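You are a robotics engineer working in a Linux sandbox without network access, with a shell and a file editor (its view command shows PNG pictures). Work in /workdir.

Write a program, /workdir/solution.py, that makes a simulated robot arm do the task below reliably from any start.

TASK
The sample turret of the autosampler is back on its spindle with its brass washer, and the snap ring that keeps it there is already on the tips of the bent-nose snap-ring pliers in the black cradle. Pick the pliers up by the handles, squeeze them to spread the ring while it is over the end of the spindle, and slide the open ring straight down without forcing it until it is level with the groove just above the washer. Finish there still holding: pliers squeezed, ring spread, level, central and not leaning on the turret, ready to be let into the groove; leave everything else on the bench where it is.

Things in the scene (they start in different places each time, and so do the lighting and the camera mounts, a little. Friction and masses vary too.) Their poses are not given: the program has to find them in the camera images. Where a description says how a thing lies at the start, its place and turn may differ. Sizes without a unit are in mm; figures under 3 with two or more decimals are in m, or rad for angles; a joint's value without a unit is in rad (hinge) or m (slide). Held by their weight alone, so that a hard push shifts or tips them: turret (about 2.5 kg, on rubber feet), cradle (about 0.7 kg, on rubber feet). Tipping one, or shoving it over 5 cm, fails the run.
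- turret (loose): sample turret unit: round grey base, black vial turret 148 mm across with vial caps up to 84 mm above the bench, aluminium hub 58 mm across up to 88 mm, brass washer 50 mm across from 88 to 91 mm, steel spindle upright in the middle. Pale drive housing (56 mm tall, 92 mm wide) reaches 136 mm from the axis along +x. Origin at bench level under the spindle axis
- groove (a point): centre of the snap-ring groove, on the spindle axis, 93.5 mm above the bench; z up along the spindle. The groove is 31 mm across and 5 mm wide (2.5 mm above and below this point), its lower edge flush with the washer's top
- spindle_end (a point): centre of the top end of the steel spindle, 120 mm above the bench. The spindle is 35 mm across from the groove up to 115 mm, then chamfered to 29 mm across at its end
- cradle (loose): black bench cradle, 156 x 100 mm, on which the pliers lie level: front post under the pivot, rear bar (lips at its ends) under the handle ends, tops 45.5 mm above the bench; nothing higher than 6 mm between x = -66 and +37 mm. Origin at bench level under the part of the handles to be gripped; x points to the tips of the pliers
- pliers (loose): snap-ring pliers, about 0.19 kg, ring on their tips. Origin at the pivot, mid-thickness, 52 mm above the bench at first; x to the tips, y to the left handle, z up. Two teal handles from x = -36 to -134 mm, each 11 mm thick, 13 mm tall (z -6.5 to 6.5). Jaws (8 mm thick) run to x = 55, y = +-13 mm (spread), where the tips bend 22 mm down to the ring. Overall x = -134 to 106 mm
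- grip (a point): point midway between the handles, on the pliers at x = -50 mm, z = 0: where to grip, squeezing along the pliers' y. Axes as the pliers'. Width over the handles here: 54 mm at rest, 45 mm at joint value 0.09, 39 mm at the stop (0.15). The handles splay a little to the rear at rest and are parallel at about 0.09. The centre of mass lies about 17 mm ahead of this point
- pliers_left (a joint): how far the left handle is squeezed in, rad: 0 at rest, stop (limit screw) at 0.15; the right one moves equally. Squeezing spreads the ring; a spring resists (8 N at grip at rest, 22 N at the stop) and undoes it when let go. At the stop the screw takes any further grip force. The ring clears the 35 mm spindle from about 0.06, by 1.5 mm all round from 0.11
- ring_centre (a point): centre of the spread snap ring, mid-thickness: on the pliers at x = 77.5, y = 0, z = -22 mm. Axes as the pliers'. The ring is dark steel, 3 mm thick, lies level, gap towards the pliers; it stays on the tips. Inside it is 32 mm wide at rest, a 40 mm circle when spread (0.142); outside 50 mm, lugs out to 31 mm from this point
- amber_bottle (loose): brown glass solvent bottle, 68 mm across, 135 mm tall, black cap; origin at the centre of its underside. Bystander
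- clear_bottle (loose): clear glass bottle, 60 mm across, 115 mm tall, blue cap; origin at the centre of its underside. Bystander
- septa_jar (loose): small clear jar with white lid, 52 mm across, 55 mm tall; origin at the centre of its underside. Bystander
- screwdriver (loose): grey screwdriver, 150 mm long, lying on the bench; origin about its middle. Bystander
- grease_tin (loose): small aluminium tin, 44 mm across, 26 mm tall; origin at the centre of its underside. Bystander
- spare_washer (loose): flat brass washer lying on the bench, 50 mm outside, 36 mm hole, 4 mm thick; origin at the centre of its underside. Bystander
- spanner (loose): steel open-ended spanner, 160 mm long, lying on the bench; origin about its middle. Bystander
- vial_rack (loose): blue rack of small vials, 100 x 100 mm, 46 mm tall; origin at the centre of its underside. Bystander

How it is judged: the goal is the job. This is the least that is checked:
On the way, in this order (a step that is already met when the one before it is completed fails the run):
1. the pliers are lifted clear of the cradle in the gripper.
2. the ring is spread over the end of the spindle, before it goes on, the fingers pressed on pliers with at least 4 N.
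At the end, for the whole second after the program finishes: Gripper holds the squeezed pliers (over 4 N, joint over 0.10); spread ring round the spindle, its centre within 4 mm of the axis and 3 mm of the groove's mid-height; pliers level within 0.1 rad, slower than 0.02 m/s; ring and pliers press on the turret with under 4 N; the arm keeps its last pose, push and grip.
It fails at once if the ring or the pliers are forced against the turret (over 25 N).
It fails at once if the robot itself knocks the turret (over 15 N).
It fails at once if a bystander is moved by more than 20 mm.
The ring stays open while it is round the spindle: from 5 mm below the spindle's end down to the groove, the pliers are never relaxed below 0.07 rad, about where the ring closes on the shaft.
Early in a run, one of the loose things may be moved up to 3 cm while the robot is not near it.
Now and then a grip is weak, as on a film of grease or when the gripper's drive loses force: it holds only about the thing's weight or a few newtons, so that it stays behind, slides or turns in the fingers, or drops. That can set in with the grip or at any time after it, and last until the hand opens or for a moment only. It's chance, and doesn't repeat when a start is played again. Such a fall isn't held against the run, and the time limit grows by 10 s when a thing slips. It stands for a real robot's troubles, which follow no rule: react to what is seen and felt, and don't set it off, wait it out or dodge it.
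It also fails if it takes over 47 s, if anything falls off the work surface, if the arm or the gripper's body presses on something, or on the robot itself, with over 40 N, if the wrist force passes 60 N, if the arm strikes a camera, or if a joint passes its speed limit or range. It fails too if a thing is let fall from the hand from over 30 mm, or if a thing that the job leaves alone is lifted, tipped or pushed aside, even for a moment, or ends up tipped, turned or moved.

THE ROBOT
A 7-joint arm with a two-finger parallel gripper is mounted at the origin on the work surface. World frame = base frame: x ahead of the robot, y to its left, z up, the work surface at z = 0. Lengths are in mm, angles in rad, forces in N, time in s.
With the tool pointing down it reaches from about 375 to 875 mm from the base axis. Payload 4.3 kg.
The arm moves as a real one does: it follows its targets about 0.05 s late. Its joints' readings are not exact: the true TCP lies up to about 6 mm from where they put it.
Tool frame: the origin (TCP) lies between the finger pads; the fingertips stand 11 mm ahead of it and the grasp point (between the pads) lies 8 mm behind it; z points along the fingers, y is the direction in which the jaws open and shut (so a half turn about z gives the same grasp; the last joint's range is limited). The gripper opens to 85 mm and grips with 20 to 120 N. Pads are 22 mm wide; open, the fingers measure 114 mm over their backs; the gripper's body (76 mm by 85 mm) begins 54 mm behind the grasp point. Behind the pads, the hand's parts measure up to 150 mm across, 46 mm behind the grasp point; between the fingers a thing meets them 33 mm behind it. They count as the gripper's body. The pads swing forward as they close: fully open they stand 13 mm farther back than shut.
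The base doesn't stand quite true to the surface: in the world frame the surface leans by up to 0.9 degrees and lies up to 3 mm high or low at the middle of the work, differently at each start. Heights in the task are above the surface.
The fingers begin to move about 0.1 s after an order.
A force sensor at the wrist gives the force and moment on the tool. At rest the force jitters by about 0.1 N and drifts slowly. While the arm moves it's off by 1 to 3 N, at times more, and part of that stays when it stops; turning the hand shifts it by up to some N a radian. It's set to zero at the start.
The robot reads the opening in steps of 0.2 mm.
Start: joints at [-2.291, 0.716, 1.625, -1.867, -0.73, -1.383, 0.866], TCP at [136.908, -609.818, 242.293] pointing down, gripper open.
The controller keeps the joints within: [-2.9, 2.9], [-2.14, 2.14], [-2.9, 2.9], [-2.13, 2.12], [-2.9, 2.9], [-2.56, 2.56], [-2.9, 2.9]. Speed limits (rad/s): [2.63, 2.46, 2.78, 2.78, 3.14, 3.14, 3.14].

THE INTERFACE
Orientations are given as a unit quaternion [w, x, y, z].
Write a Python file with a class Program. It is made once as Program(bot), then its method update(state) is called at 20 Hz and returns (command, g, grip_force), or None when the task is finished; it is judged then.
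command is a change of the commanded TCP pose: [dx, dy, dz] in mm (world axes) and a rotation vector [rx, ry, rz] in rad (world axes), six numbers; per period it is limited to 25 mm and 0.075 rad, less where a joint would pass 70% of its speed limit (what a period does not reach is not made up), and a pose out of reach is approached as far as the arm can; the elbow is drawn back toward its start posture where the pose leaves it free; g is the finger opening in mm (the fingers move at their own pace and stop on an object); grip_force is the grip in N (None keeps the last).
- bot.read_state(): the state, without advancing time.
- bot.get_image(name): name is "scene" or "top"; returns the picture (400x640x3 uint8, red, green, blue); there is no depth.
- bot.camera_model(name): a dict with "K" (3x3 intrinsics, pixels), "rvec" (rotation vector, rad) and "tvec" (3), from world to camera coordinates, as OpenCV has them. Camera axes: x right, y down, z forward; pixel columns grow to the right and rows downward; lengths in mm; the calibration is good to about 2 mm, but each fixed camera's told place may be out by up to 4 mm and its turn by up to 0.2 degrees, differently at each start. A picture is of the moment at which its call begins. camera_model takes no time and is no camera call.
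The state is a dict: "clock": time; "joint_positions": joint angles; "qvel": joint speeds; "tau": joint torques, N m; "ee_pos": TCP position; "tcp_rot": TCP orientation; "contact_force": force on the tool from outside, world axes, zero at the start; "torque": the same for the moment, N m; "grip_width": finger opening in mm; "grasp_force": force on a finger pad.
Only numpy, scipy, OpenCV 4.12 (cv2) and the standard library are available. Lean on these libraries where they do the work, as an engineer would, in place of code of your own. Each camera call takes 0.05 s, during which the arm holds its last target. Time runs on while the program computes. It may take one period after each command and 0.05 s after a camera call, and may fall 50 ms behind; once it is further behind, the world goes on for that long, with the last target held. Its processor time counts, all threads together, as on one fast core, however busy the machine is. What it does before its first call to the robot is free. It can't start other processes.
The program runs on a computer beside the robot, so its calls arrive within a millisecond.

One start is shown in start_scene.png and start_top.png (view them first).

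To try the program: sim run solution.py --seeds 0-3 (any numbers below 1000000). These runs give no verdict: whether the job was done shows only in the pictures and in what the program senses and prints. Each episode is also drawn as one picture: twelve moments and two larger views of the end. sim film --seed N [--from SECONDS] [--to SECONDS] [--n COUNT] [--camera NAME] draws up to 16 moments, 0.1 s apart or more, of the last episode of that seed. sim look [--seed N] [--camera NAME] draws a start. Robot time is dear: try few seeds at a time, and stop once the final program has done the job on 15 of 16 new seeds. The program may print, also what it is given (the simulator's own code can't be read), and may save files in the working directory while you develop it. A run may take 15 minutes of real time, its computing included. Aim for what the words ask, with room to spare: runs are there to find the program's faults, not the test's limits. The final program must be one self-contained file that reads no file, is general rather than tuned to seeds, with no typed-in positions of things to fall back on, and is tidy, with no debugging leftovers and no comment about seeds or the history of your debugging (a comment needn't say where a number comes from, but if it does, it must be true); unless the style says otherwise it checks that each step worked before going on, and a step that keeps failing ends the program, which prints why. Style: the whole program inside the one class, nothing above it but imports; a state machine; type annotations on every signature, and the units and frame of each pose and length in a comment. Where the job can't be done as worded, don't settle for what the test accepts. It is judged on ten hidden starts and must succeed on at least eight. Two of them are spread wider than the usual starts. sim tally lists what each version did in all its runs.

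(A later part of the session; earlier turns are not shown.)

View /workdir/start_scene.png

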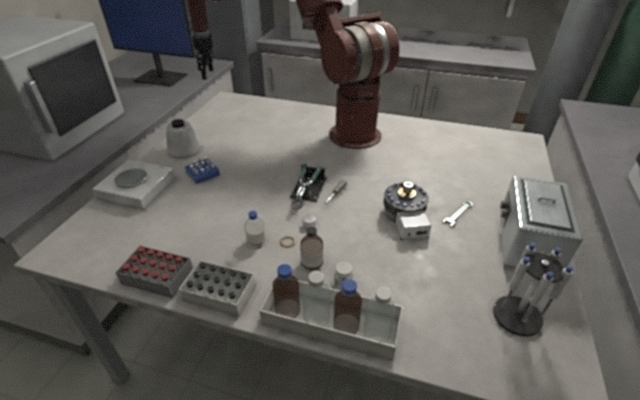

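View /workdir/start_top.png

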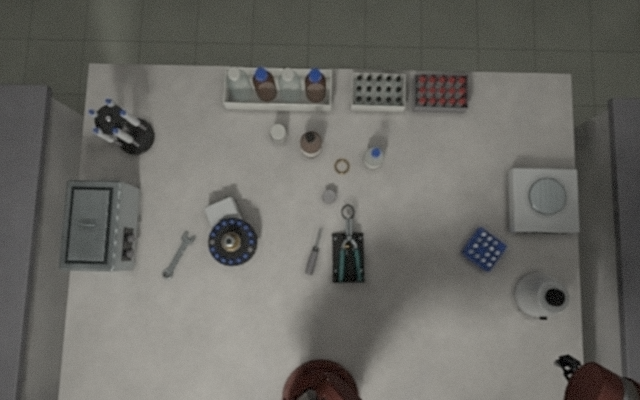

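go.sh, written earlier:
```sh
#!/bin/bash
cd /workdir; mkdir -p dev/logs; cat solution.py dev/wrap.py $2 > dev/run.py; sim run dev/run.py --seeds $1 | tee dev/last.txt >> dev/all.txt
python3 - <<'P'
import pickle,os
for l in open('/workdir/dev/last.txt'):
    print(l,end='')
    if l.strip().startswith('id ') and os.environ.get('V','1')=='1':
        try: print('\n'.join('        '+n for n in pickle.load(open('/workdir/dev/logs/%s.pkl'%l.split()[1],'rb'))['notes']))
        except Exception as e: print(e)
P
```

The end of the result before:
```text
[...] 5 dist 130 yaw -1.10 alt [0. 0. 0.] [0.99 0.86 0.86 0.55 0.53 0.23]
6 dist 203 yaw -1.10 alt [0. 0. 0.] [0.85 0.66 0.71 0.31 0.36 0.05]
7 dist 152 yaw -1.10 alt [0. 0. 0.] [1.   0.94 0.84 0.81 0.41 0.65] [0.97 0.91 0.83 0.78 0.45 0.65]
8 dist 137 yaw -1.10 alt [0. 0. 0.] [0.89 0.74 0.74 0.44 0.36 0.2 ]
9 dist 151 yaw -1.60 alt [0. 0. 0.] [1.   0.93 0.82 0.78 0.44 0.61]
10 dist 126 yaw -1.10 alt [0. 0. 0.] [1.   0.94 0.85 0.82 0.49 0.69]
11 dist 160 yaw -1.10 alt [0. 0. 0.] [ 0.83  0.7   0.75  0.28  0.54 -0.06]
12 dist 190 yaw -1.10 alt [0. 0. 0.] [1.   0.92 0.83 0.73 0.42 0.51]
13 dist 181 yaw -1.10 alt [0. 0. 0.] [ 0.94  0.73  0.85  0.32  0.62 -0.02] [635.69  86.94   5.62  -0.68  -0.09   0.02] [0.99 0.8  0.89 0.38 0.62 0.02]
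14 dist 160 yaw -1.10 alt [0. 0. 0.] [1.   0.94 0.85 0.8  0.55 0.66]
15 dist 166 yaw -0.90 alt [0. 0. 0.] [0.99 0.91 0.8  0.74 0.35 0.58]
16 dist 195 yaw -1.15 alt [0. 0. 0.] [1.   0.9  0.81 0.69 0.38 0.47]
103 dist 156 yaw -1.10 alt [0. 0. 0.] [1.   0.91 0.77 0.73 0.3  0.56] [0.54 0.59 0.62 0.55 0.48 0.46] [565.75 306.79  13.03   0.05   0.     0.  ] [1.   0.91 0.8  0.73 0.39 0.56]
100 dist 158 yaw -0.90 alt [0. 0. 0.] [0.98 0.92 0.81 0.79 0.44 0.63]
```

```bash
cd /workdir && cat -n solution.py | sed -n 1,430p
```

```bash
cd /workdir && cat -n solution.py | sed -n 430,900p; cat dev/go.sh; cat dev/inj.py
```

```text
     1	from collections import Counter
     2	from typing import Any, Callable, Generator
     3	
     4	import cv2
     5	import numpy as np
     6	from numpy.typing import ArrayLike
     7	from scipy.linalg import null_space
     8	from scipy.optimize import differential_evolution
     9	from scipy.spatial.transform import Rotation
    10	
    11	
    12	class Program:
    13	    """Fits a snap ring over the turret's spindle with the pliers, as a state machine.
    14	
    15	    survey -> reach -> grip -> lift -> inspect -> align -> spread -> thread -> centre -> seat -> hold
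    16	    Recovery states: slipped, check, withdraw, put_back, stand_clear.
    17	
    18	    Each state is a generator: it yields one arm command per period and returns the next state.
    19	    Lengths are in mm, angles in rad, forces in N, times in s. A pose is [x, y, z, yaw, pitch,
    20	    roll] in the world frame. A hand pose is the TCP's, with the tool's axes turned so that z is
    21	    up. A pliers pose has the pliers' axes and its origin at the ring's centre.
    22	    """
    23	
    24	    State = Generator[np.ndarray, None, str]
    25	    Action = Generator[np.ndarray, None, Any]
    26	    View = dict[str, dict[str, np.ndarray]]  # camera name -> feature name -> picture
    27	    Cue = tuple[str, str]  # camera name, and what of the pliers is looked for
    28	    Cues = tuple[Cue, ...]
    29	    Fit = tuple[np.ndarray, dict[Cue, float]]  # a pliers pose and its match for each cue
    30	
    31	    PERIOD = 0.05  # s
    32	    LATE = 39.0  # s; after this, centring by touch may not fit into the time limit
    33	    MAX_VISITS = 4  # tries of one state before giving up
    34	    MAX_WRIST = 2.35  # the last joint's largest planned angle
    35	    TOOL_DOWN = Rotation.from_euler("x", np.pi)
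    36	
    37	    # Turret: mm above the bench, or from the spindle's axis.
    38	    CAP_Z = 83.0
    39	    CAP_RADIUS = 59.7
    40	    SPINDLE_END_Z = 120.0
    41	    GROOVE_Z = 93.5
    42	    ON_WASHER_Z = 92.5  # the ring's centre when it lies on the washer
    43	    SHAFT_Z = 106.0  # the ring's centre on the plain shaft, between chamfer and groove
    44	
    45	    # Pliers: mm in their own axes, from the ring's centre.
    46	    GRIP_POINT = np.array([-123.5, 0.0, 22.0])  # a little toward the centre of mass: too far back, they turn
    47	    HANDLE_MIDDLE = np.array([-162.5, 0.0, 22.0])
    48	
    49	    # Hand: mm and N.
    50	    OPEN = 85.0  # finger opening
    51	    PAD_HEIGHT = 9.0  # the handles' middle above the TCP when held
    52	    CARRY_WIDTH = 49.5  # holds the pliers against their spring, the ring too narrow for the spindle
    53	    MIN_HOLD_FORCE = 6.0
    54	    SQUEEZE_FORCE = 100.0
    55	    SQUEEZE_DROP = 2.7  # how far the ring sinks from the light hold to the full squeeze
    56	
    57	    # Contact: mm and N.
    58	    SENSOR_HEIGHT = 198.0  # of the wrist sensor above the held ring
    59	    SENSOR_TO_TIPS = 180.0  # from the wrist sensor to the open fingers' tips
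    60	    PAD_STIFFNESS = 0.8  # N per mm that the ring is pushed up, the pliers pitching in the pads
    61	    TOUCH = 0.5  # the least force on the ring that counts as contact
    62	    CLEARANCE = 3.0  # between the shaft and the fully spread ring, all round
    63	
    64	    # Heights above the bench, mm.
    65	    TRAVEL_Z = 175.0  # of the TCP
    66	    CARRY_Z = 165.0  # of the ring: over the tallest bottle
    67	    ALIGN_Z = 182.0  # of the ring: the scene camera sees it against the bench behind the turret
    68	    SPREAD_Z = 133.0  # of the ring
    69	
    70	    # World headings of the pliers at which the scene camera sees them side on and the wrist
    71	    # leaves the ring in the top camera's view.
    72	    SIDE_ON_YAW = -1.1
    73	    SIDE_ON_RANGE = (-1.7, -0.6)
    74	
    75	    LYING_CUES = (("top", "teal"), ("top", "ring"), ("scene", "teal"), ("scene", "ring"))
    76	    HELD_CUES = (("top", "ring"), ("scene", "ring"), ("scene", "handles"))
    77	    SEEN = 0.4  # the least match for a ring or dark handles in view
    78	    MAX_TURN = 0.25  # the most pitch in the pads that tilting the hand makes up for
    79	
    80	    def __init__(self, bot: Any) -> None:
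    81	        self.bot = bot
    82	        self.cameras = {name: self._projection(bot.camera_model(name)) for name in ("top", "scene")}
    83	        self.state = bot.read_state()
    84	        self.target = self._measured_pose()  # hand pose last commanded
    85	        self.velocity = np.zeros(6)  # its change in the last period
    86	        self.opening = self.OPEN
    87	        self.grip_force = self.SQUEEZE_FORCE
    88	        self.tare = np.zeros(3)  # wrist force without contact, world axes
    89	        self.moment_tare = np.zeros(3)  # the same for the moment, N m
    90	        self.bump_moment = np.zeros(3)  # about the fingertips when a move was last stopped, N mm, world axes
    91	
    92	        self.first_view: Program.View = {}  # the bench before the arm came over it
    93	        self.survey_view: Program.View = {}  # in which the pliers were last found
    94	        self.spindle = np.zeros(2)  # its axis, world xy
    95	        self.pliers = np.zeros(6)  # pliers pose where they lie
    96	        self.grip_shift = np.zeros(2)  # correction of the gripping place found by touch, world xy
    97	        self.pick_pose = np.zeros(6)  # hand pose in which they were gripped
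    98	        self.in_hand = Rotation.identity()  # pliers' axes in the hand's
    99	        self.ring_offset = np.zeros(3)  # ring as seen less ring as the arm puts it, world axes
   100	        self.offset_variance = np.ones(3)  # of ring_offset, mm^2
   101	        self.hold_force: float | None = None  # pad force of a settled hold; None: not watched
   102	        self.inspected_again = False  # since the pliers were last gripped
   103	        self.fit_yaw = 0.0  # the pliers' heading at the spindle, world
   104	
   105	        self.visits: Counter = Counter()
   106	        self._enter("survey")
   107	
   108	    # ------------------------------------------------------------------ state machine
   109	
   110	    def update(self, state: dict) -> tuple[np.ndarray, float, float] | None:
   111	        self.state = state
   112	        if self.hold_force is not None and self._hold_changed():
   113	            self.hold_force = None
   114	            self._enter("slipped")
   115	        while self.phase not in ("done", "failed"):
   116	            try:
   117	                return next(self.steps), self.opening, self.grip_force
   118	            except StopIteration as result:
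   119	                self._enter(result.value)
   120	        return None
   121	
   122	    def _enter(self, phase: str) -> None:
   123	        self.visits[phase] += 1
   124	        if self.visits[phase] > self.MAX_VISITS:
   125	            phase = self._report(f"giving up: '{phase}' keeps being needed", "failed")
   126	        self.phase = phase
   127	        if phase not in ("done", "failed"):
   128	            self.steps = getattr(self, f"_state_{phase}")()
   129	
   130	    def _report(self, message: str, next_phase: str) -> str:
   131	        print(f"{self.state['clock']:.1f} s, {self.phase}: {message}")
   132	        return next_phase
   133	
   134	    def _hold_changed(self) -> bool:
   135	        """The pad force follows the handles' width, so it changes when they move in the pads."""
   136	        return abs(self.state["grasp_force"] - self.hold_force) > 0.2 * self.hold_force
   137	
   138	    def _squeezing(self) -> bool:
   139	        return self.opening < self.CARRY_WIDTH - 5.0
   140	
   141	    def _state_survey(self) -> State:
   142	        """Find the turret and the pliers while the arm is out of the cameras' way."""
   143	        yield from self._wait(self.PERIOD)
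   144	        view = self._look()
   145	        if not self.first_view:
   146	            if not self._register_turret(view):
   147	                return self._report("turret not found", "survey")
   148	            self.first_view = view
   149	        pliers = self._find_pliers(view, in_cradle=not self.visits["grip"])
   150	        if pliers is None:
   151	            return self._report("pliers not found", "survey")
   152	        if np.linalg.norm(pliers[:3] - self.pliers[:3]) > 60.0:
   153	            self.grip_shift = np.zeros(2)
   154	        self.pliers, self.survey_view = pliers, view
   155	        return "reach"
   156	
   157	    def _state_reach(self) -> State:
   158	        """Go above the handles and look again, as the pliers may have been moved."""
   159	        self.opening = self.OPEN
   160	        yield from self._rise(self.TRAVEL_Z - 20.0)
   161	        above = self._plan_grip()
   162	        above[2] = self.TRAVEL_Z
   163	        if not (yield from self._move(above, arc=True)):
   164	            return self._report("the arm met something on its way", "failed")
   165	        if self._likeness(self._look()) < 0.7:
   166	            return self._report("the pliers are no longer where they were", "stand_clear")
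   167	        return "grip"
   168	
   169	    def _state_grip(self) -> State:
   170	        """Lower the fingers beside the handles and close them to a light hold."""
   171	        pose = self._plan_grip()
   172	        on_bench = pose[2] < 20.0  # then the fingertips feel for the bench
   173	        yield from self._move(pose + [0, 0, 32, 0, 0, 0])
   174	        yield from self._settle()
   175	        if not (yield from self._move(pose, speed=24.0 if on_bench else 40.0, force_limit=6.0)):
   176	            across = self._rotation(pose).apply([0, 1, 0])
   177	            side = np.sign(np.cross(across, [0, 0, 1]) @ self.bump_moment)
   178	            if self.target[2] > (20.0 if on_bench else 0.0) + pose[2]:
   179	                yield from self._move(self.target + [0, 0, 25, 0, 0, 0], force_limit=np.inf)
   180	                self.grip_shift += 8.0 * side * across[:2]
   181	                return self._report("a finger landed on something", "reach")
   182	            yield from self._move(self.target + [0, 0, 1.5, 0, 0, 0], force_limit=np.inf)
   183	        yield from self._wait(0.2)
   184	        if not (yield from self._close_on_handles()):
   185	            return self._report("no handles between the fingers", "stand_clear")
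   186	        self.grip_shift += self.target[:2] - pose[:2]
   187	        self.pick_pose = self.target.copy()
   188	        self.inspected_again = False
   189	        return "lift"
   190	
   191	    def _state_lift(self) -> State:
   192	        """Lift the pliers straight up, clear of the cradle."""
   193	        if not (yield from self._rise(self.TRAVEL_Z)):
   194	            return self._report("the pliers are caught", "put_back")
   195	        if self.state["grasp_force"] < self.MIN_HOLD_FORCE:
   196	            return "slipped"
   197	        return "inspect"
   198	
   199	    def _state_inspect(self) -> State:
   200	        """Show the pliers to both cameras near the turret to measure how they sit in the hand."""
   201	        self.hold_force = self.state["grasp_force"]
   202	        self._refind_turret(self._look())
   203	        self.fit_yaw = self._choose_fit_yaw()
   204	        for pose in self._inspection_poses():
   205	            if not (yield from self._move(pose, arc=True)):
   206	                return self._report("the pliers met something on their way", "put_back")
   207	            yield from self._settle()
   208	            view = self._look()
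   209	            seen, match = self._fit_held(view, [24, 24, 15], np.arange(-0.07, 0.4, 0.07), self.HELD_CUES)
   210	            if match["top", "ring"] > self.SEEN and max(match["scene", "ring"], match["scene", "handles"]) > self.SEEN:
   211	                break
   212	        else:
   213	            return self._report("the pliers are not seen where the hand should hold them", "put_back")
   214	        in_hand = self._rotation(self._measured_pose()).inv() * self._rotation(seen)
   215	        turned = np.arcsin(-in_hand.apply([1, 0, 0])[2])
   216	        if abs(turned) > self.MAX_TURN:
   217	            return self._report(f"the pliers have turned by {turned:.2f} rad in the fingers", "put_back")
   218	        if match["scene", "ring"] > self.SEEN:
   219	            self.in_hand = in_hand
   220	            self.offset_variance = np.array([1.0, 1.0, 3.0])
   221	        else:  # a glint hides the ring from the scene camera: its height stays as the arm has it
   222	            seen, _ = self._fit_held(view, [24, 24, 0], [0.0], self.HELD_CUES[:1])
   223	            self.offset_variance = np.array([1.0, 1.0, 25.0])
   224	        self.ring_offset += seen[:3] - self._ring()
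   225	        return "align"
   226	
   227	    def _state_align(self) -> State:
   228	        """Bring the ring over the spindle and sight the two against each other."""
   229	        pose = self._over_spindle(self.ALIGN_Z)
   230	        self.offset_variance[:2] += (8.0 * (pose[3] - self.target[3])) ** 2  # turning the hand blurs the inspection
   231	        if not (yield from self._move(pose)):
   232	            return self._report("the pliers met something on their way", "put_back")
   233	        yield from self._settle()
   234	        view = self._look()
   235	        turret_seen = self._refind_turret(view)
   236	        seen, match = self._fit_held(view, [15, 15, 0], [0.0], self.HELD_CUES[1:])
   237	        if match["scene", "ring"] > self.SEEN:
   238	            turning = abs(seen[4]) > 0.08
   239	            agrees = not turning and self._fuse_sighting(seen[:3])
   240	        else:
   241	            turning, agrees = False, match["scene", "handles"] > self.SEEN
   242	        if turret_seen and agrees:
   243	            return "spread"
   244	        if not self.inspected_again:
   245	            self.inspected_again = True
   246	            return self._report("the sighting does not bear out the inspection", "inspect")
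   247	        if turning:
   248	            return self._report("the pliers keep turning in the fingers", "put_back")
   249	        return self._report("the sighting is unclear: going by the repeated inspection and by touch", "spread")
   250	
   251	    def _state_spread(self) -> State:
   252	        """Squeeze the handles to their stop just over the spindle's end."""
   253	        if not (yield from self._move(self._over_spindle(self.SPREAD_Z), speed=90.0, force_limit=8.0)):
   254	            return self._report("contact above the spindle", "withdraw")
   255	        self.hold_force = None
   256	        for self.opening in np.linspace(self.opening, 24.0, 16):
   257	            yield self._step(self.target)
   258	        yield from self._wait(0.15)
   259	        if self.state["grasp_force"] < 0.7 * self.SQUEEZE_FORCE or not 28.0 < self.state["grip_width"] < 41.0:
   260	            return self._report("the handles are not at their stop", "put_back")
   261	        self.hold_force = self.state["grasp_force"]
   262	        self.ring_offset[2] -= self.SQUEEZE_DROP
   263	        yield from self._settle()
   264	        self.target = self._measured_pose()
   265	        return "thread"
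   266	
   267	    def _state_thread(self) -> State:
   268	        """Slide the ring onto the shaft, giving way to the chamfer."""
   269	        if not (yield from self._lower_ring(self.SHAFT_Z)):
   270	            return self._report(f"the ring is stopped at {self._ring()[2]:.1f} mm", "withdraw")
   271	        if self.state["clock"] > self.LATE:
   272	            return self._report("no time left to centre by touch; the ring runs free on the shaft", "seat")
   273	        return "centre"
   274	
   275	    def _state_centre(self) -> State:
   276	        """Touch the shaft with three sides of the ring, none at its gap, and go to the middle."""
   277	        middles = []
   278	        for angle in self.fit_yaw + np.radians([60, 180, 300]):
   279	            direction = np.array([np.cos(angle), np.sin(angle), 0.0])
   280	            middle = yield from self._feel_shaft(direction)
   281	            if middle is None:
   282	                return self._report("the shaft is not felt inside the ring", "withdraw")
   283	            middles.append(middle)
   284	        self.ring_offset[:2] += self.spindle - np.mean(middles, axis=0)
   285	        for _ in range(10):
   286	            yield self._creep(self._over_spindle(self.SHAFT_Z)[:3], 0.5)
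   287	        return "seat"
   288	
   289	    def _state_seat(self) -> State:
   290	        """Feel for the washer, which tells the groove's height."""
   291	        if not (yield from self._lower_ring(self.ON_WASHER_Z + 5.0)):
   292	            return self._report(f"the ring is stopped at {self._ring()[2]:.1f} mm", "withdraw")
   293	        while self._lift_on_ring() < self.TOUCH:
   294	            if self._ring()[2] < self.ON_WASHER_Z - 9.0:
   295	                return self._report("the washer is not felt: the pliers may be turning in the fingers", "check")
   296	            yield self._creep(self._over_spindle(self.ON_WASHER_Z - 12.0)[:3], 0.3)
   297	        self.ring_offset[2] += self.ON_WASHER_Z - self._ring()[2] - self._lift_on_ring() / self.PAD_STIFFNESS
   298	        return "hold"
   299	
   300	    def _state_check(self) -> State:
   301	        """Go by the cameras' height of the groove, and look whether the pliers lie level there."""
   302	        yield from self._move(self._over_spindle(self.GROOVE_Z), speed=15.0)
   303	        yield from self._wait(0.3)
   304	        seen, match = self._fit_held(self._look(), [0, 0, 0], [0.0], self.HELD_CUES[2:])
   305	        if match["scene", "handles"] < self.SEEN or abs(seen[4]) > 0.08:
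   306	            return self._report("the pliers are not level", "withdraw")
   307	        return "hold"
   308	
   309	    def _state_hold(self) -> State:
   310	        """Come to rest at the groove's height and check that the ring is there and free."""
   311	        pose = self._over_spindle(self.GROOVE_Z)
   312	        tolerance = np.array([0.9, 0.9, 0.5]) * (1.0 if self.visits["hold"] == 1 else 1.6)  # the joints stick
   313	        good = 0
   314	        for _ in range(36):
   315	            yield self._creep(pose[:3], 1.0)
   316	            placed = np.all(abs(self.state["ee_pos"] - pose[:3]) < tolerance)
   317	            push = self._side_push()
   318	            good = good + 1 if placed and np.linalg.norm(push) < 0.8 * self.TOUCH else 0
   319	            if good == 6:
   320	                return self._report("the ring is held spread, level with the groove", "done")
   321	        if np.linalg.norm(push) > 0.8 * self.TOUCH:
   322	            self.ring_offset -= np.r_[0.6 * push / np.linalg.norm(push), 0.3]
   323	        self.target = self._measured_pose()
   324	        return self._report("the ring is not yet in place and free", "hold")
   325	
   326	    def _state_slipped(self) -> State:
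   327	        """Brake, and feel whether the pliers are still in the fingers."""
   328	        while np.linalg.norm(self.velocity[:3]) > 1.0:
   329	            yield self._step(self.target + 0.75 * self.velocity)
   330	        yield from self._wait(0.4)
   331	        force = self.state["grasp_force"]
   332	        if force < 1.0:
   333	            return self._report("the pliers have dropped or stayed behind", "stand_clear")
   334	        if self._squeezing() and self._ring()[2] < self.SPINDLE_END_Z:
   335	            if self.state["grip_width"] > 43.0:
   336	                return self._report("the grip has let the ring close on the spindle", "failed")
   337	            self.hold_force = force
   338	            return self._report("the grip has changed, but the ring is still spread", "thread")
   339	        if force < self.MIN_HOLD_FORCE or self._squeezing():
   340	            return self._report("the grip is weak", "put_back")
   341	        return self._report("the pliers have moved in the fingers", "withdraw")
   342	
   343	    def _state_withdraw(self) -> State:
   344	        """Rise clear of the turret, and only then ease the squeeze."""
   345	        if not (yield from self._rise_clear(self.TRAVEL_Z)):
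   346	            return self._report("the pliers are caught on the turret", "failed")
   347	        return "inspect" if self.state["grasp_force"] > self.MIN_HOLD_FORCE else "slipped"
   348	
   349	    def _state_put_back(self) -> State:
   350	        """Lay the pliers where they were taken from, for a fresh grip.
   351	
   352	        The hand comes down backwards, so that a drooping nose lands ahead of the cradle and is levelled.
   353	        """
   354	        ahead = (self._rotation(self.pick_pose) * self.in_hand).apply([1.0, 0.0, 0.0]) * [1, 1, 0]
   355	        if not (yield from self._rise_clear(self.TRAVEL_Z + 40.0)):
   356	            return self._report("the pliers are caught", "failed")
   357	        yield from self._move(self.pick_pose + np.r_[60.0 * ahead + [0, 0, 150], 0, 0, 0], arc=True)
   358	        if self.state["grasp_force"] < 1.0:
   359	            return self._report("the pliers have dropped", "stand_clear")
   360	        yield from self._move(self.pick_pose + np.r_[60.0 * ahead + [0, 0, 85], 0, 0, 0])
   361	        yield from self._move(self.pick_pose, speed=130.0, force_limit=10.0)
   362	        yield from self._wait(0.2)
   363	        if self.target[2] > self.pick_pose[2] + 20.0:
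   364	            return self._report("the pliers cannot be laid down", "put_back")
   365	        for self.opening in np.linspace(self.opening, 75.0, 8):
   366	            yield self._step(self.target)
   367	        return "stand_clear"
   368	
   369	    def _state_stand_clear(self) -> State:
   370	        """Swing the empty hand aside, so that both cameras see where it was."""
   371	        self.opening = self.OPEN
   372	        yield from self._wait(0.15)
   373	        yield from self._rise(self.TRAVEL_Z - 20.0)
   374	        bearing = max(np.arctan2(self.target[1], self.target[0]) - 0.75, -1.3)
   375	        aside = np.array([560.0 * np.cos(bearing), 560.0 * np.sin(bearing), 240.0, bearing, 0, 0])  # hand pose
   376	        yield from self._move(aside, arc=True)
   377	        return "survey"
   378	
   379	    # ------------------------------------------------------------------ motion
   380	
   381	    def _measured_pose(self) -> np.ndarray:
   382	        """The hand pose by the joints' readings, its yaw unwrapped along the last joint."""
   383	        tool = Rotation.from_quat(self.state["tcp_rot"], scalar_first=True)
   384	        pose = np.r_[self.state["ee_pos"], (tool * self.TOOL_DOWN).as_euler("ZYX")]
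   385	        pose[3] += 2 * np.pi * round((self._wrist_angle(pose) - self.state["joint_positions"][6]) / (2 * np.pi))
   386	        return pose
   387	
   388	    @staticmethod
   389	    def _wrist_angle(pose: np.ndarray) -> float:
   390	        """The last joint's angle in a hand pose, to about 0.3 rad."""
   391	        return 0.7 + np.arctan2(pose[1], pose[0]) - pose[3]
   392	
   393	    @staticmethod
   394	    def _rotation(pose: np.ndarray) -> Rotation:
   395	        return Rotation.from_euler("ZYX", pose[..., 3:])
   396	
   397	    @staticmethod
   398	    def _pad_setback(opening: float) -> float:
   399	        """How far the pads stand behind their shut position, mm along the tool."""
   400	        return 13.0 * (opening / 85.0) ** 2.5
   401	
   402	    def _force(self) -> np.ndarray:
   403	        """The contact's force, world axes."""
   404	        return self.state["contact_force"] - self.tare
   405	
   406	    def _moment(self) -> np.ndarray:
   407	        """The contact's moment about the wrist sensor, N mm, world axes."""
   408	        return 1000.0 * (self.state["torque"] - self.moment_tare)
   409	
   410	    def _side_push(self, upward: float = 0.0) -> np.ndarray:
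   411	        """The level force on the ring, world xy, given the upward one: by the moment, which is the quieter reading."""
   412	        reach = self._ring() - self.state["ee_pos"]
   413	        moment = self._moment() - np.cross(reach, [0, 0, upward])
   414	        return np.array([-moment[1], moment[0]]) / self.SENSOR_HEIGHT
   415	
   416	    def _lift_on_ring(self) -> float:
   417	        """The upward force on the ring, by the moment, when nothing pushes it sideways."""
   418	        across = np.array([-np.sin(self.fit_yaw), np.cos(self.fit_yaw), 0.0])
   419	        return float(self._moment() @ across / self.GRIP_POINT[0])
   420	
   421	    def _ring(self) -> np.ndarray:
   422	        """The held ring's centre now, world."""
   423	        pose = self._measured_pose()
   424	        return pose[:3] + self._tcp_to_ring(self._rotation(pose))
   425	
   426	    def _tcp_to_ring(self, hand: Rotation) -> np.ndarray:
   427	        """From the TCP to the held ring's centre, world axes."""
   428	        return hand.apply([0, 0, self.PAD_HEIGHT] - self.in_hand.apply(self.GRIP_POINT)) + self.ring_offset
   429	
   430	    def _hand_pose(self, ring: np.ndarray, yaw: float, pitch: float = 0.0) -> np.ndarray:
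```

```text
   430	    def _hand_pose(self, ring: np.ndarray, yaw: float, pitch: float = 0.0) -> np.ndarray:
   431	        """The hand pose that puts the ring at a world point, the pliers at this yaw and pitch."""
   432	        hand = Rotation.from_euler("ZY", [yaw, pitch]) * self.in_hand.inv()
   433	        pose = np.r_[ring - self._tcp_to_ring(hand), hand.as_euler("ZYX")]
   434	        pose[3] += 2 * np.pi * round(self._wrist_angle(pose) / (2 * np.pi))
   435	        return pose
   436	
   437	    def _over_spindle(self, height: float) -> np.ndarray:
   438	        """The hand pose that holds the ring level on the spindle's axis, at this height above the bench."""
   439	        return self._hand_pose(np.r_[self.spindle, height], self.fit_yaw)
   440	
   441	    def _step(self, pose: np.ndarray) -> np.ndarray:
   442	        """The command that takes the target to this hand pose."""
   443	        turn = self._rotation(pose) * self._rotation(self.target).inv()
   444	        command = np.r_[pose[:3] - self.target[:3], turn.as_rotvec()]
   445	        self.velocity = pose - self.target
   446	        self.target = pose.copy()
   447	        return command
   448	
   449	    def _shift(self, offset: np.ndarray) -> np.ndarray:
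   450	        """The command that shifts the target, world axes."""
   451	        return self._step(self.target + np.r_[offset, 0, 0, 0])
   452	
   453	    def _creep(self, position: np.ndarray, pace: float) -> np.ndarray:
   454	        """The command that takes the target toward a world position by at most `pace` mm."""
   455	        offset = position - self.target[:3]
   456	        return self._shift(offset * pace / max(np.linalg.norm(offset), pace))
   457	
   458	    def _wait(self, seconds: float) -> Action:
   459	        for _ in range(round(seconds / self.PERIOD)):
   460	            yield self._step(self.target)
   461	
   462	    def _settle(self) -> Action:
   463	        """Wait for the arm to stand still and tare the wrist sensor; a target it missed becomes its pose."""
   464	        recent = []
   465	        for _ in range(25):
   466	            yield self._step(self.target)
   467	            recent = recent[-3:] + [np.r_[self.state["ee_pos"], self.state["contact_force"], self.state["torque"]]]
   468	            if len(recent) == 4 and np.ptp(recent, axis=0)[:3].max() < 0.25:
   469	                break
   470	        if np.linalg.norm(self.state["ee_pos"] - self.target[:3]) > 2.5:
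   471	            self.target = self._measured_pose()
   472	        _, self.tare, self.moment_tare = np.split(np.mean(recent, axis=0), 3)
   473	
   474	    def _move(self, goal: np.ndarray, speed: float = 470.0, force_limit: float = 18.0, arc: bool = False) -> Action:
   475	        """Minimum-jerk move to a hand pose, straight or round the base; False if it meets something."""
   476	        start = self.target.copy()
   477	        share = np.linspace(0, 1, 50)[:, None]
   478	        path = start + share * (goal - start)
   479	        if arc:
   480	            ends = np.array([complex(*start[:2]), complex(*goal[:2])])
   481	            radius, bearing = (np.interp(share[:, 0], [0, 1], part(ends)) for part in (np.abs, np.angle))
   482	            path[:, :2] = np.c_[radius * np.cos(bearing), radius * np.sin(bearing)]
   483	        length = np.linalg.norm(np.diff(path[:, :3], axis=0), axis=1).sum()
   484	        turn = np.linalg.norm(goal[3:] - start[3:])
   485	        # Near the base the elbow is at its stop, and drawing the hand in swings the upper arm fast.
   486	        inward = np.hypot(*start[:2]) - np.hypot(*goal[:2]) + 0.4 * (start[2] - goal[2])
   487	        inward *= np.hypot(*goal[:2]) < 600.0
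   488	        for_speed = 1.875 * max(length / speed, turn / 1.3, inward / 85.0)
   489	        for_acceleration = np.sqrt(max(length / 100.0, 2 * turn))
   490	        duration = max(for_speed, for_acceleration, 0.25)
   491	        for t in np.linspace(0, 1, int(np.ceil(duration / self.PERIOD)) + 1)[1:]:
   492	            progress = t**3 * (10 - 15 * t + 6 * t**2)
   493	            yield self._step(np.array([np.interp(progress, share[:, 0], column) for column in path.T]))
   494	            if np.linalg.norm(self._force()) > force_limit:
   495	                force = self._force()
   496	                self.bump_moment = self._moment() + np.cross([0, 0, self.SENSOR_TO_TIPS], force)
   497	                yield self._step(self._measured_pose() + np.r_[force / np.linalg.norm(force), 0, 0, 0])
   498	                return False
   499	        return True
   500	
   501	    def _rise(self, height: float, speed: float = 470.0) -> Action:
   502	        """Move the TCP straight up to at least this world height; False if it meets something."""
   503	        if self.target[2] > height - 1.0:
   504	            return True
   505	        return (yield from self._move(np.r_[self.target[:2], height, self.target[3:]], speed))
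   506	
   507	    def _rise_clear(self, height: float) -> Action:
   508	        """Rise to a world height with the pliers, slowly while on the spindle, then go back to the light hold."""
   509	        self.hold_force = None
   510	        off_spindle = self.target[2] + self.SPREAD_Z - self._ring()[2]
   511	        if self._squeezing() and not (yield from self._rise(off_spindle, speed=45.0)):
   512	            return False
   513	        if not (yield from self._rise(height)):
   514	            return False
   515	        while self.opening < self.CARRY_WIDTH - 1.0:
   516	            self.opening = min(self.opening + 4.0, self.CARRY_WIDTH)
   517	            yield from self._wait(self.PERIOD if self.opening < self.CARRY_WIDTH - 1.0 else 0.3)
   518	        return True
   519	
   520	    def _close_on_handles(self) -> Action:
   521	        """Close to the carrying force; the hand rises against the pads' swing and yields sideways."""
   522	        across = self._rotation(self.target).apply([0, 1, 0])
   523	        while self.opening > self.CARRY_WIDTH:
   524	            pad_force, force = self.state["grasp_force"], self._force()
   525	            closing = 1.5 if self.opening > 72.0 else 1.0 if self.opening > 59.0 and pad_force < 4.0 else 0.5
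   526	            rise = self._pad_setback(self.opening) - self._pad_setback(self.opening - closing)
   527	            rise += np.clip(0.05 * (force[2] - 1.0), 0.0, 0.4)
   528	            sideways = np.clip(0.3 * (force @ across), -0.8, 0.8) if abs(force @ across) > 0.5 else 0.0
   529	            self.opening -= closing
   530	            yield self._shift([0, 0, rise] + across * (sideways if pad_force < 5.0 else 0.1 * sideways))
   531	        yield from self._wait(0.15)
   532	        return self.state["grasp_force"] > self.MIN_HOLD_FORCE
   533	
   534	    def _feel_shaft(self, direction: np.ndarray) -> Action:
   535	        """Creep along a world direction until the shaft pushes back; the world xy that centres the ring, or None."""
   536	        goal = self._over_spindle(self.SHAFT_Z)[:3] + 9.0 * direction
   537	        for _ in range(60):
   538	            yield self._creep(goal, 0.3)
   539	            push = self._side_push()
   540	            strength = np.linalg.norm(push)
   541	            if strength > self.TOUCH and push @ direction[:2] < -0.5 * strength:
   542	                middle = self._ring()[:2] + self.CLEARANCE * push / strength
   543	                break
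   544	        else:
   545	            return None
   546	        back = self.state["ee_pos"] + np.r_[1.5 * push / strength, 0.0]
   547	        for _ in range(20):
   548	            yield self._creep(back, 2.0)
   549	            if np.linalg.norm(self._side_push()) < 0.6 * self.TOUCH:
   550	                break
   551	        return middle
   552	
   553	    def _lower_ring(self, height: float) -> Action:
   554	        """Lower the ring along the spindle to a world height, re-centring on what it touches; False if it sticks."""
   555	        paused = 0
   556	        while self._ring()[2] > height + 1.0:
   557	            force = self._force()
   558	            touching = np.linalg.norm(self._side_push()) > self.TOUCH or np.linalg.norm(force) > 4.0
   559	            upward = force[2] if touching and force[2] > 1.2 else 0.0
   560	            push = self._side_push(upward)
   561	            strength = np.linalg.norm(push)
   562	            if strength > self.TOUCH:
   563	                self.ring_offset[:2] += self.spindle - self._ring()[:2] - 0.8 * self.CLEARANCE * push / strength
   564	            offset = (self._over_spindle(height) - self.target)[:2]
   565	            sideways = offset * 0.4 / max(np.linalg.norm(offset), 0.4)
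   566	            pressed = strength > 3.0 or upward > 2.5
   567	            paused += pressed
   568	            if paused > 40:
   569	                return False
   570	            yield self._shift(np.r_[sideways, 0.1 * (upward > 5.0) if pressed else -0.5])
   571	        return True
   572	
   573	    # ------------------------------------------------------------------ planning
   574	
   575	    def _plan_grip(self) -> np.ndarray:
   576	        """The hand pose for gripping the pliers, on the half turn that suits the last joint."""
   577	        self.ring_offset = np.zeros(3)
   578	        for half_turn in (0.0, np.pi):
   579	            self.in_hand = Rotation.from_euler("z", half_turn)
   580	            pose = self._hand_pose(self.pliers[:3], self.pliers[3], self.pliers[4])
   581	            if abs(self._wrist_angle(pose)) < self.MAX_WRIST:
   582	                break
   583	        pose[:2] += self.grip_shift
   584	        pose[2] -= self._pad_setback(self.OPEN) - self._pad_setback(self.CARRY_WIDTH)
   585	        return pose
   586	
   587	    def _inspection_poses(self) -> list[np.ndarray]:
   588	        """Two hand poses, best first, with the ring near the turret and plain bench behind it in both pictures."""
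   589	        yaw = float(np.clip(self.fit_yaw, *self.SIDE_ON_RANGE))
   590	        rings = self._grid((420, 630), (-220, 170), 10.0, self.CARRY_Z).reshape(-1, 3)
   591	        grips = rings + Rotation.from_euler("z", yaw).apply(self.GRIP_POINT)
   592	        radius = np.linalg.norm(grips[:, :2], axis=1)
   593	        distance = np.linalg.norm(rings[:, :2] - self.spindle, axis=1)
   594	        twisted = abs(np.array([self._wrist_angle(np.r_[grip, yaw]) for grip in grips])) > self.MAX_WRIST + 0.2
   595	        cost = distance**2 / 250.0 - 0.4 * radius + 1000.0 * ((radius < 420.0) | (radius > 560.0) | (distance < 115.0) | twisted)
   596	        patch = self._grid((-36, 37), (-36, 37), 6.0, 0.0).reshape(-1, 3)
   597	        handles = rings + Rotation.from_euler("z", yaw).apply(self.HANDLE_MIDDLE - [20, 0, 0])
   598	        for camera, points, weight in (("top", rings, 2000.0), ("scene", rings, 2000.0), ("scene", handles, 800.0)):
   599	            grey = self._sample(self.first_view, camera, "grey", points[:, None] + patch)
   600	            cost += weight * (np.maximum(np.percentile(grey, 90, axis=1), 0.5) - grey.mean(axis=1))
   601	        first = rings[cost.argmin()]
   602	        second = rings[(cost + 1000.0 * (np.linalg.norm(rings - first, axis=1) < 70.0) + abs(rings[:, 1])).argmin()]
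   603	        return [self._hand_pose(ring, yaw) for ring in (first, second)]
   604	
   605	    def _choose_fit_yaw(self) -> float:
   606	        """The pliers' heading at the spindle: within reach, clear of bottles, side on to the scene camera."""
   607	        grid = self._grid(self.spindle[0] + np.array([-300, 300]), self.spindle[1] + np.array([-300, 300]), 5.0, 105.0)
   608	        coloured = np.maximum(*(self._sample(self.first_view, "top", name, grid) for name in ("blue", "brass"))) > 0.1
   609	        bottles = grid[coloured & (np.linalg.norm(grid[..., :2] - self.spindle, axis=-1) > 110.0)][:, :2]
   610	
   611	        def cost(yaw: float) -> float:
   612	            pose = self._hand_pose(np.r_[self.spindle, self.GROOVE_Z], yaw)
   613	            handles = self.spindle - np.outer([125, 170, 210], [np.cos(yaw), np.sin(yaw)])
   614	            room = np.linalg.norm(bottles[:, None] - handles, axis=-1).min(initial=np.inf)
   615	            return (abs(yaw - self.SIDE_ON_YAW) + 0.05 * max(0.0, abs(np.hypot(*pose[:2]) - 620.0) - 190.0)
   616	                    + 0.04 * max(0.0, 85.0 - room) + 20.0 * max(0.0, abs(self._wrist_angle(pose)) - self.MAX_WRIST))
   617	
   618	        return min(self.SIDE_ON_YAW + np.arange(-2.5, 2.5, 0.05), key=cost)
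   619	
   620	    # ------------------------------------------------------------------ vision
   621	
   622	    @staticmethod
   623	    def _projection(model: dict) -> np.ndarray:
   624	        """3x4 matrix from world mm to pixels."""
   625	        return model["K"] @ np.c_[Rotation.from_rotvec(np.ravel(model["rvec"])).as_matrix(), np.ravel(model["tvec"])]
   626	
   627	    @staticmethod
   628	    def _grid(x_range: ArrayLike, y_range: ArrayLike, pitch: float, z: float) -> np.ndarray:
   629	        """World points on a level plane, rows by columns by 3."""
   630	        x, y = np.meshgrid(np.arange(*x_range, pitch), np.arange(*y_range, pitch))
   631	        return np.dstack([x, y, np.full(x.shape, z)])
   632	
   633	    def _eye(self, camera: str) -> np.ndarray:
   634	        """The camera's place, world."""
   635	        return -np.linalg.solve(self.cameras[camera][:, :3], self.cameras[camera][:, 3])
   636	
   637	    def _pixels(self, camera: str, points: np.ndarray) -> np.ndarray:
   638	        """The pixel (column, row) of each world point."""
   639	        image = points @ self.cameras[camera][:, :3].T + self.cameras[camera][:, 3]
   640	        return (image[..., :2] / image[..., 2:]).astype(np.float32)
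   641	
   642	    def _sample(self, view: View, camera: str, feature: str, points: np.ndarray) -> np.ndarray:
   643	        """A feature's values at a two-dimensional array of world points."""
   644	        return cv2.remap(view[camera][feature], self._pixels(camera, points), None, cv2.INTER_CUBIC)
   645	
   646	    def _look(self) -> View:
   647	        """Take two pictures with each camera and turn them into feature pictures."""
   648	        shots = [{camera: self.bot.get_image(camera) for camera in self.cameras} for _ in range(2)]
   649	        self.state = self.bot.read_state()
   650	        return {camera: self._features(camera, [shot[camera] for shot in shots]) for camera in self.cameras}
   651	
   652	    def _features(self, camera: str, pictures: list[np.ndarray]) -> dict[str, np.ndarray]:
   653	        """Brightness and colour strengths, as shares of the bare bench's brightness."""
   654	        image = np.mean(pictures, axis=0, dtype=np.float32)
   655	        bench = self._pixels(camera, self._grid((250, 900), (-450, 450), 20.0, 0.0))
   656	        colours = cv2.remap(image, bench, None, cv2.INTER_LINEAR).reshape(-1, 3)
   657	        image /= np.median(colours[colours[:, 1] >= np.median(colours[:, 1])], axis=0)
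   658	        red, green, blue = cv2.split(cv2.GaussianBlur(image, (0, 0), 0.8))
   659	        grey = cv2.GaussianBlur(cv2.cvtColor(image, cv2.COLOR_RGB2GRAY), (0, 0), 0.6)
   660	        return {
   661	            "grey": grey,
   662	            "teal": np.maximum(green - red - np.maximum(blue - green, 0), 0) * (0.65 / np.maximum(grey, 0.65)) ** 2,
   663	            "blue": np.maximum(blue - np.maximum(red, green), 0),
   664	            "brass": red - blue,
   665	        }
   666	
   667	    @staticmethod
   668	    def _maximise(score: Callable[[np.ndarray], np.ndarray], guess: ArrayLike, span: ArrayLike) -> np.ndarray:
   669	        """The parameters within guess +- span that score best; score takes one set per row."""
   670	        guess, span = np.array(guess, float), np.array(span, float)
   671	        return differential_evolution(
   672	            lambda columns: -score(columns.T), np.c_[guess - span, guess + span], popsize=14, maxiter=90,
   673	            tol=3e-4, polish=False, vectorized=True, updating="deferred", rng=0).x
   674	
   675	    def _fit_turret(self, view: View, camera: str, x_range: ArrayLike, y_range: ArrayLike) -> np.ndarray | None:
   676	        """The spindle's world xy within these ranges, from the circle of blue caps round the washer."""
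   677	        pitch = 3.0
   678	        margin = np.array([-75.0, 75.0])
   679	        grid = self._grid(x_range + margin, y_range + margin, pitch, self.CAP_Z)
   680	        radius = pitch * np.hypot(*np.mgrid[-25:26, -25:26])
   681	        caps, deck, washer = ((abs(radius - middle) < 6.0) * 1.0 for middle in (self.CAP_RADIUS, 41.0, 21.0))
   682	        blue, brass = (cv2.filter2D(self._sample(view, camera, name, grid), -1, band / band.sum() - deck / deck.sum())
   683	                       for name, band in (("blue", caps), ("brass", washer)))
   684	        match = np.minimum(blue, 2 * brass)[25:-25, 25:-25]
   685	        if match.max() < 0.01:
   686	            return None
   687	        guess = grid[25:-25, 25:-25].reshape(-1, 3)[match.argmax()]
   688	
   689	        def blue_on_circle(turrets: np.ndarray, circle: float) -> np.ndarray:
   690	            x, y, turn = turrets.T[..., None]
   691	            angle = turn + np.arange(16) * np.pi / 8
   692	            height = np.full(angle.shape, self.CAP_Z)
   693	            points = np.dstack([x + circle * np.cos(angle), y + circle * np.sin(angle), height])
   694	            return self._sample(view, camera, "blue", points)
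   695	
   696	        # Caps with some other blue thing next to them in the picture are left out.
   697	        turns = np.array([[guess[0], guess[1], turn] for turn in (-0.25, 0.0, 0.25)])
   698	        clean = blue_on_circle(turns, 90.0).max(axis=0) < 0.6 * np.median(blue_on_circle(turns, self.CAP_RADIUS)) + 0.02
   699	        if clean.sum() < 6:
   700	            return None
   701	        return self._maximise(lambda turrets: blue_on_circle(turrets, self.CAP_RADIUS)[:, clean].mean(axis=1),
   702	                              turns[1], [8.0, 8.0, 0.25])[:2]
   703	
   704	    def _register_turret(self, view: View) -> bool:
   705	        """Find the turret from above, and shift the scene camera's model to agree about it."""
   706	        top = self._fit_turret(view, "top", (250, 950), (-600, 600))
   707	        if top is None:
   708	            return False
   709	        self.spindle = top
   710	        if not self._refind_turret(view):
   711	            return False
   712	        self.cameras["scene"][:, 3] += self.cameras["scene"][:, :2] @ (self.spindle - top)
   713	        self.spindle = top
   714	        return True
   715	
   716	    def _refind_turret(self, view: View) -> bool:
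   717	        """Update the spindle's place with the scene camera, from which the arm does not hide it."""
   718	        found = self._fit_turret(view, "scene", *(self.spindle[:, None] + [-50.0, 50.0]))
   719	        if found is not None:
   720	            self.spindle = found
   721	        return found is not None
   722	
   723	    @staticmethod
   724	    def _pliers_shape(squeeze: float) -> tuple[np.ndarray, np.ndarray, np.ndarray]:
   725	        """Model points at a joint value, mm in the pliers' frame.
   726	
   727	        They are: along the handles' lit tops; on, inside and outside the ring; on and outside the handles' rear parts.
   728	        """
   729	        splay = Rotation.from_euler("z", squeeze - 0.09)
   730	        handles = [splay.apply(np.c_[np.linspace(front, -129, 10), np.full(10, y), np.full(10, z)]) + [-77.5, 0, 22]
   731	                   for front, y, z in ((-41, 17.0, 4.0), (-78, 17.0, 0.0), (-78, 45.0, 0.0))]
   732	        angle = np.linspace(0.13, 2.35, 10)
   733	        outward = np.c_[np.cos(angle), np.sin(angle), np.zeros(10)]
   734	        far_end = np.array([22.5, 0, 0])  # about which the ring's halves open
   735	        bend = Rotation.from_euler("z", (0.142 - squeeze) * 55 / 45)
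   736	        arcs = [bend.apply(radius * outward - far_end) + far_end for radius in (22.5, 12.5, 32.5)]
   737	        return tuple(np.vstack([np.r_[half, half * [1, -1, 1]] for half in halves])
   738	                     for halves in (handles[:1], arcs, handles[1:]))
   739	
   740	    def _pliers_match(self, view: View, poses: np.ndarray, shape: tuple, cues: Cues) -> dict[Cue, np.ndarray]:
   741	        """How well each of the pliers poses matches each cue: 0 not at all, about 1 in plain view."""
   742	        axes = self._rotation(poses).as_matrix().transpose(0, 2, 1)
   743	        points = dict(zip(("teal", "ring", "handles"), shape))
   744	        match = {}
   745	        for camera, cue in cues:
   746	            placed = points[cue] @ axes + poses[:, None, :3]
   747	            values = self._sample(view, camera, "teal" if cue == "teal" else "grey", placed)
   748	            if cue == "teal":
   749	                match[camera, cue] = values.mean(axis=1) / 0.12
   750	                continue
   751	            on, *sides = np.split(values, 3 if cue == "ring" else 2, axis=1)
   752	            beside = np.min(sides, axis=0)
   753	            darker = np.maximum((beside - on) / np.maximum(beside, 0.5), -0.05)
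   754	            match[camera, cue] = darker.mean(axis=1) / (0.3 if cue == "ring" else 0.45)
   755	        return match
   756	
   757	    def _fit_pliers(self, view: View, candidates: np.ndarray, span: ArrayLike, squeeze: float, cues: Cues) -> Fit:
   758	        """The best of the candidate pliers poses, refined within +- span, and its match for each cue."""
   759	        shape = self._pliers_shape(squeeze)
   760	
   761	        def score(poses: np.ndarray) -> np.ndarray:
   762	            return sum(self._pliers_match(view, poses, shape, cues).values())
   763	
   764	        scores = np.concatenate([score(part) for part in np.array_split(candidates, 1 + len(candidates) // 2000)])
   765	        pose = self._maximise(score, candidates[scores.argmax()], span)
   766	        return pose, {cue: float(value[0]) for cue, value in self._pliers_match(view, pose[None], shape, cues).items()}
   767	
   768	    def _candidates(self, pivot: np.ndarray, places: np.ndarray, yaws: ArrayLike, pitches: ArrayLike) -> np.ndarray:
   769	        """Pliers poses with the point `pivot` of theirs at each world place, at each yaw and pitch."""
   770	        angles = np.array([(yaw, pitch, 0.0) for yaw in yaws for pitch in pitches])
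   771	        rings = places.reshape(-1, 1, 3) - Rotation.from_euler("ZYX", angles).apply(pivot)
   772	        return np.dstack([rings, np.broadcast_to(angles, rings.shape)]).reshape(-1, 6)
   773	
   774	    @staticmethod
   775	    def _box(centre: np.ndarray, span: ArrayLike, pitch: float) -> np.ndarray:
   776	        """A lattice of world points within centre +- span."""
   777	        axes = [pitch * np.arange(-(half // pitch), half // pitch + 1) for half in span]
   778	        return centre + np.stack(np.meshgrid(*axes), axis=-1).reshape(-1, 3)
   779	
   780	    def _find_pliers(self, view: View, in_cradle: bool) -> np.ndarray | None:
   781	        """The pose of the pliers lying anywhere in the work area."""
   782	        grid = self._grid((150, 950), (-650, 650), 3.0, 52.0)
   783	        teal = self._sample(view, "top", "teal", grid)
   784	        stripes = cv2.morphologyEx(teal, cv2.MORPH_TOPHAT, np.ones((9, 9), np.uint8))
   785	        peak = grid.reshape(-1, 3)[cv2.GaussianBlur(stripes**2, (0, 0), 9.0).argmax()]
   786	        teal = teal * (np.linalg.norm(grid - peak, axis=-1) < 85.0)
   787	        middle = grid[teal >= 0.4 * teal.max()].mean(axis=0)
   788	        yaws = np.arange(-np.pi, np.pi, 0.03)
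   789	        headings = self._candidates(self.HANDLE_MIDDLE, self._box(middle, [6, 6, 0], 3.0), yaws, [0.0])
   790	        pose, _ = self._fit_pliers(view, headings, [6, 6, 0, 0.06, 0, 0], 0.0, self.LYING_CUES[:2])
   791	        eye = self._eye("top")
   792	        middle = pose[:3] + self._rotation(pose).apply(self.HANDLE_MIDDLE)
   793	        up_the_ray = (eye - middle) / (eye - middle)[2]
   794	        level = self._candidates(self.HANDLE_MIDDLE, middle + np.outer(np.arange(-20, 21, 2), up_the_ray), pose[3:4], [0])
   795	        pose, match = self._fit_pliers(view, level, [4, 4, 4, 0.03, 0, 0], 0.0, self.LYING_CUES)
   796	        if not in_cradle:
   797	            places = middle + np.outer(np.arange(-56, 60, 3), up_the_ray)
   798	            tilted = self._candidates(self.HANDLE_MIDDLE, places, pose[3:4], np.arange(-0.4, 0.41, 0.05))
   799	            fallen = self._fit_pliers(view, tilted, [8, 8, 8, 0.06, 0.1, 0.3], 0.0, self.LYING_CUES)
   800	            if sum(fallen[1].values()) > sum(match.values()) + 0.2:
   801	                pose, match = fallen
   802	        return pose if match["top", "teal"] > 0.35 and match["scene", "teal"] > 0.12 else None
   803	
   804	    def _likeness(self, view: View) -> float:
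   805	        """Correlation of the scene camera's picture of the pliers' place with that of the last survey."""
   806	        patch = self._grid((-200, 30), (-54, 55), 3.0, 22.0) @ self._rotation(self.pliers).as_matrix().T
   807	        pictures = [self._sample(each, "scene", "grey", patch + self.pliers[:3]) for each in (self.survey_view, view)]
   808	        edges = [picture - cv2.GaussianBlur(picture, (0, 0), 3.0) for picture in pictures]
   809	        return float(cv2.matchTemplate(*edges, cv2.TM_CCOEFF_NORMED)[0, 0])
   810	
   811	    def _fuse_sighting(self, point: np.ndarray) -> bool:
   812	        """Kalman update of ring_offset by the scene camera's ray through a world point; False if they disagree."""
   813	        normals = null_space((point - self._eye("scene"))[None]).T
   814	        miss = normals @ (point - self._ring())
   815	        prior = np.diag(self.offset_variance)
   816	        weighted = np.linalg.solve(normals @ prior @ normals.T + 2.5 * np.eye(2), miss)
   817	        if miss @ weighted > 4.0**2:
   818	            return False
   819	        self.ring_offset += prior @ normals.T @ weighted
   820	        return True
   821	
   822	    def _fit_held(self, view: View, span: list[float], turns: ArrayLike, cues: Cues) -> Fit:
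   823	        """The held pliers' pose: within +- span of where the arm puts them, pitched by about one of `turns`."""
   824	        axes = self._rotation(self._measured_pose()) * self.in_hand
   825	        yaw, pitch, _ = axes.as_euler("ZYX")
   826	        squeeze = np.clip(0.09 + (45.0 - self.state["grip_width"]) / 120.0, 0.0, 0.15)
   827	        grips = self._box(self._ring() + axes.apply(self.GRIP_POINT), span, 3.0)
   828	        nearby = self._candidates(self.GRIP_POINT, grips, [yaw], pitch + np.array(turns))
   829	        return self._fit_pliers(view, nearby, np.r_[np.minimum(span, [4, 4, 9]), 0, 0.12, 0], squeeze, cues)
#!/bin/bash
cd /workdir; mkdir -p dev/logs; cat solution.py dev/wrap.py $2 > dev/run.py; sim run dev/run.py --seeds $1 | tee dev/last.txt >> dev/all.txt
python3 - <<'P'
import pickle,os
for l in open('/workdir/dev/last.txt'):
    print(l,end='')
    if l.strip().startswith('id ') and os.environ.get('V','1')=='1':
        try: print('\n'.join('        '+n for n in pickle.load(open('/workdir/dev/logs/%s.pkl'%l.split()[1],'rb'))['notes']))
        except Exception as e: print(e)
P

Logged = Program
class Program(Logged):
    n=0
    def update(s,st):
        r=super().update(st)
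        if s.n or s.phase=='inspect': s.n+=1
        if r is not None and 24<s.n<=30: r=(r[0],54.55,r[2])
        return r
```

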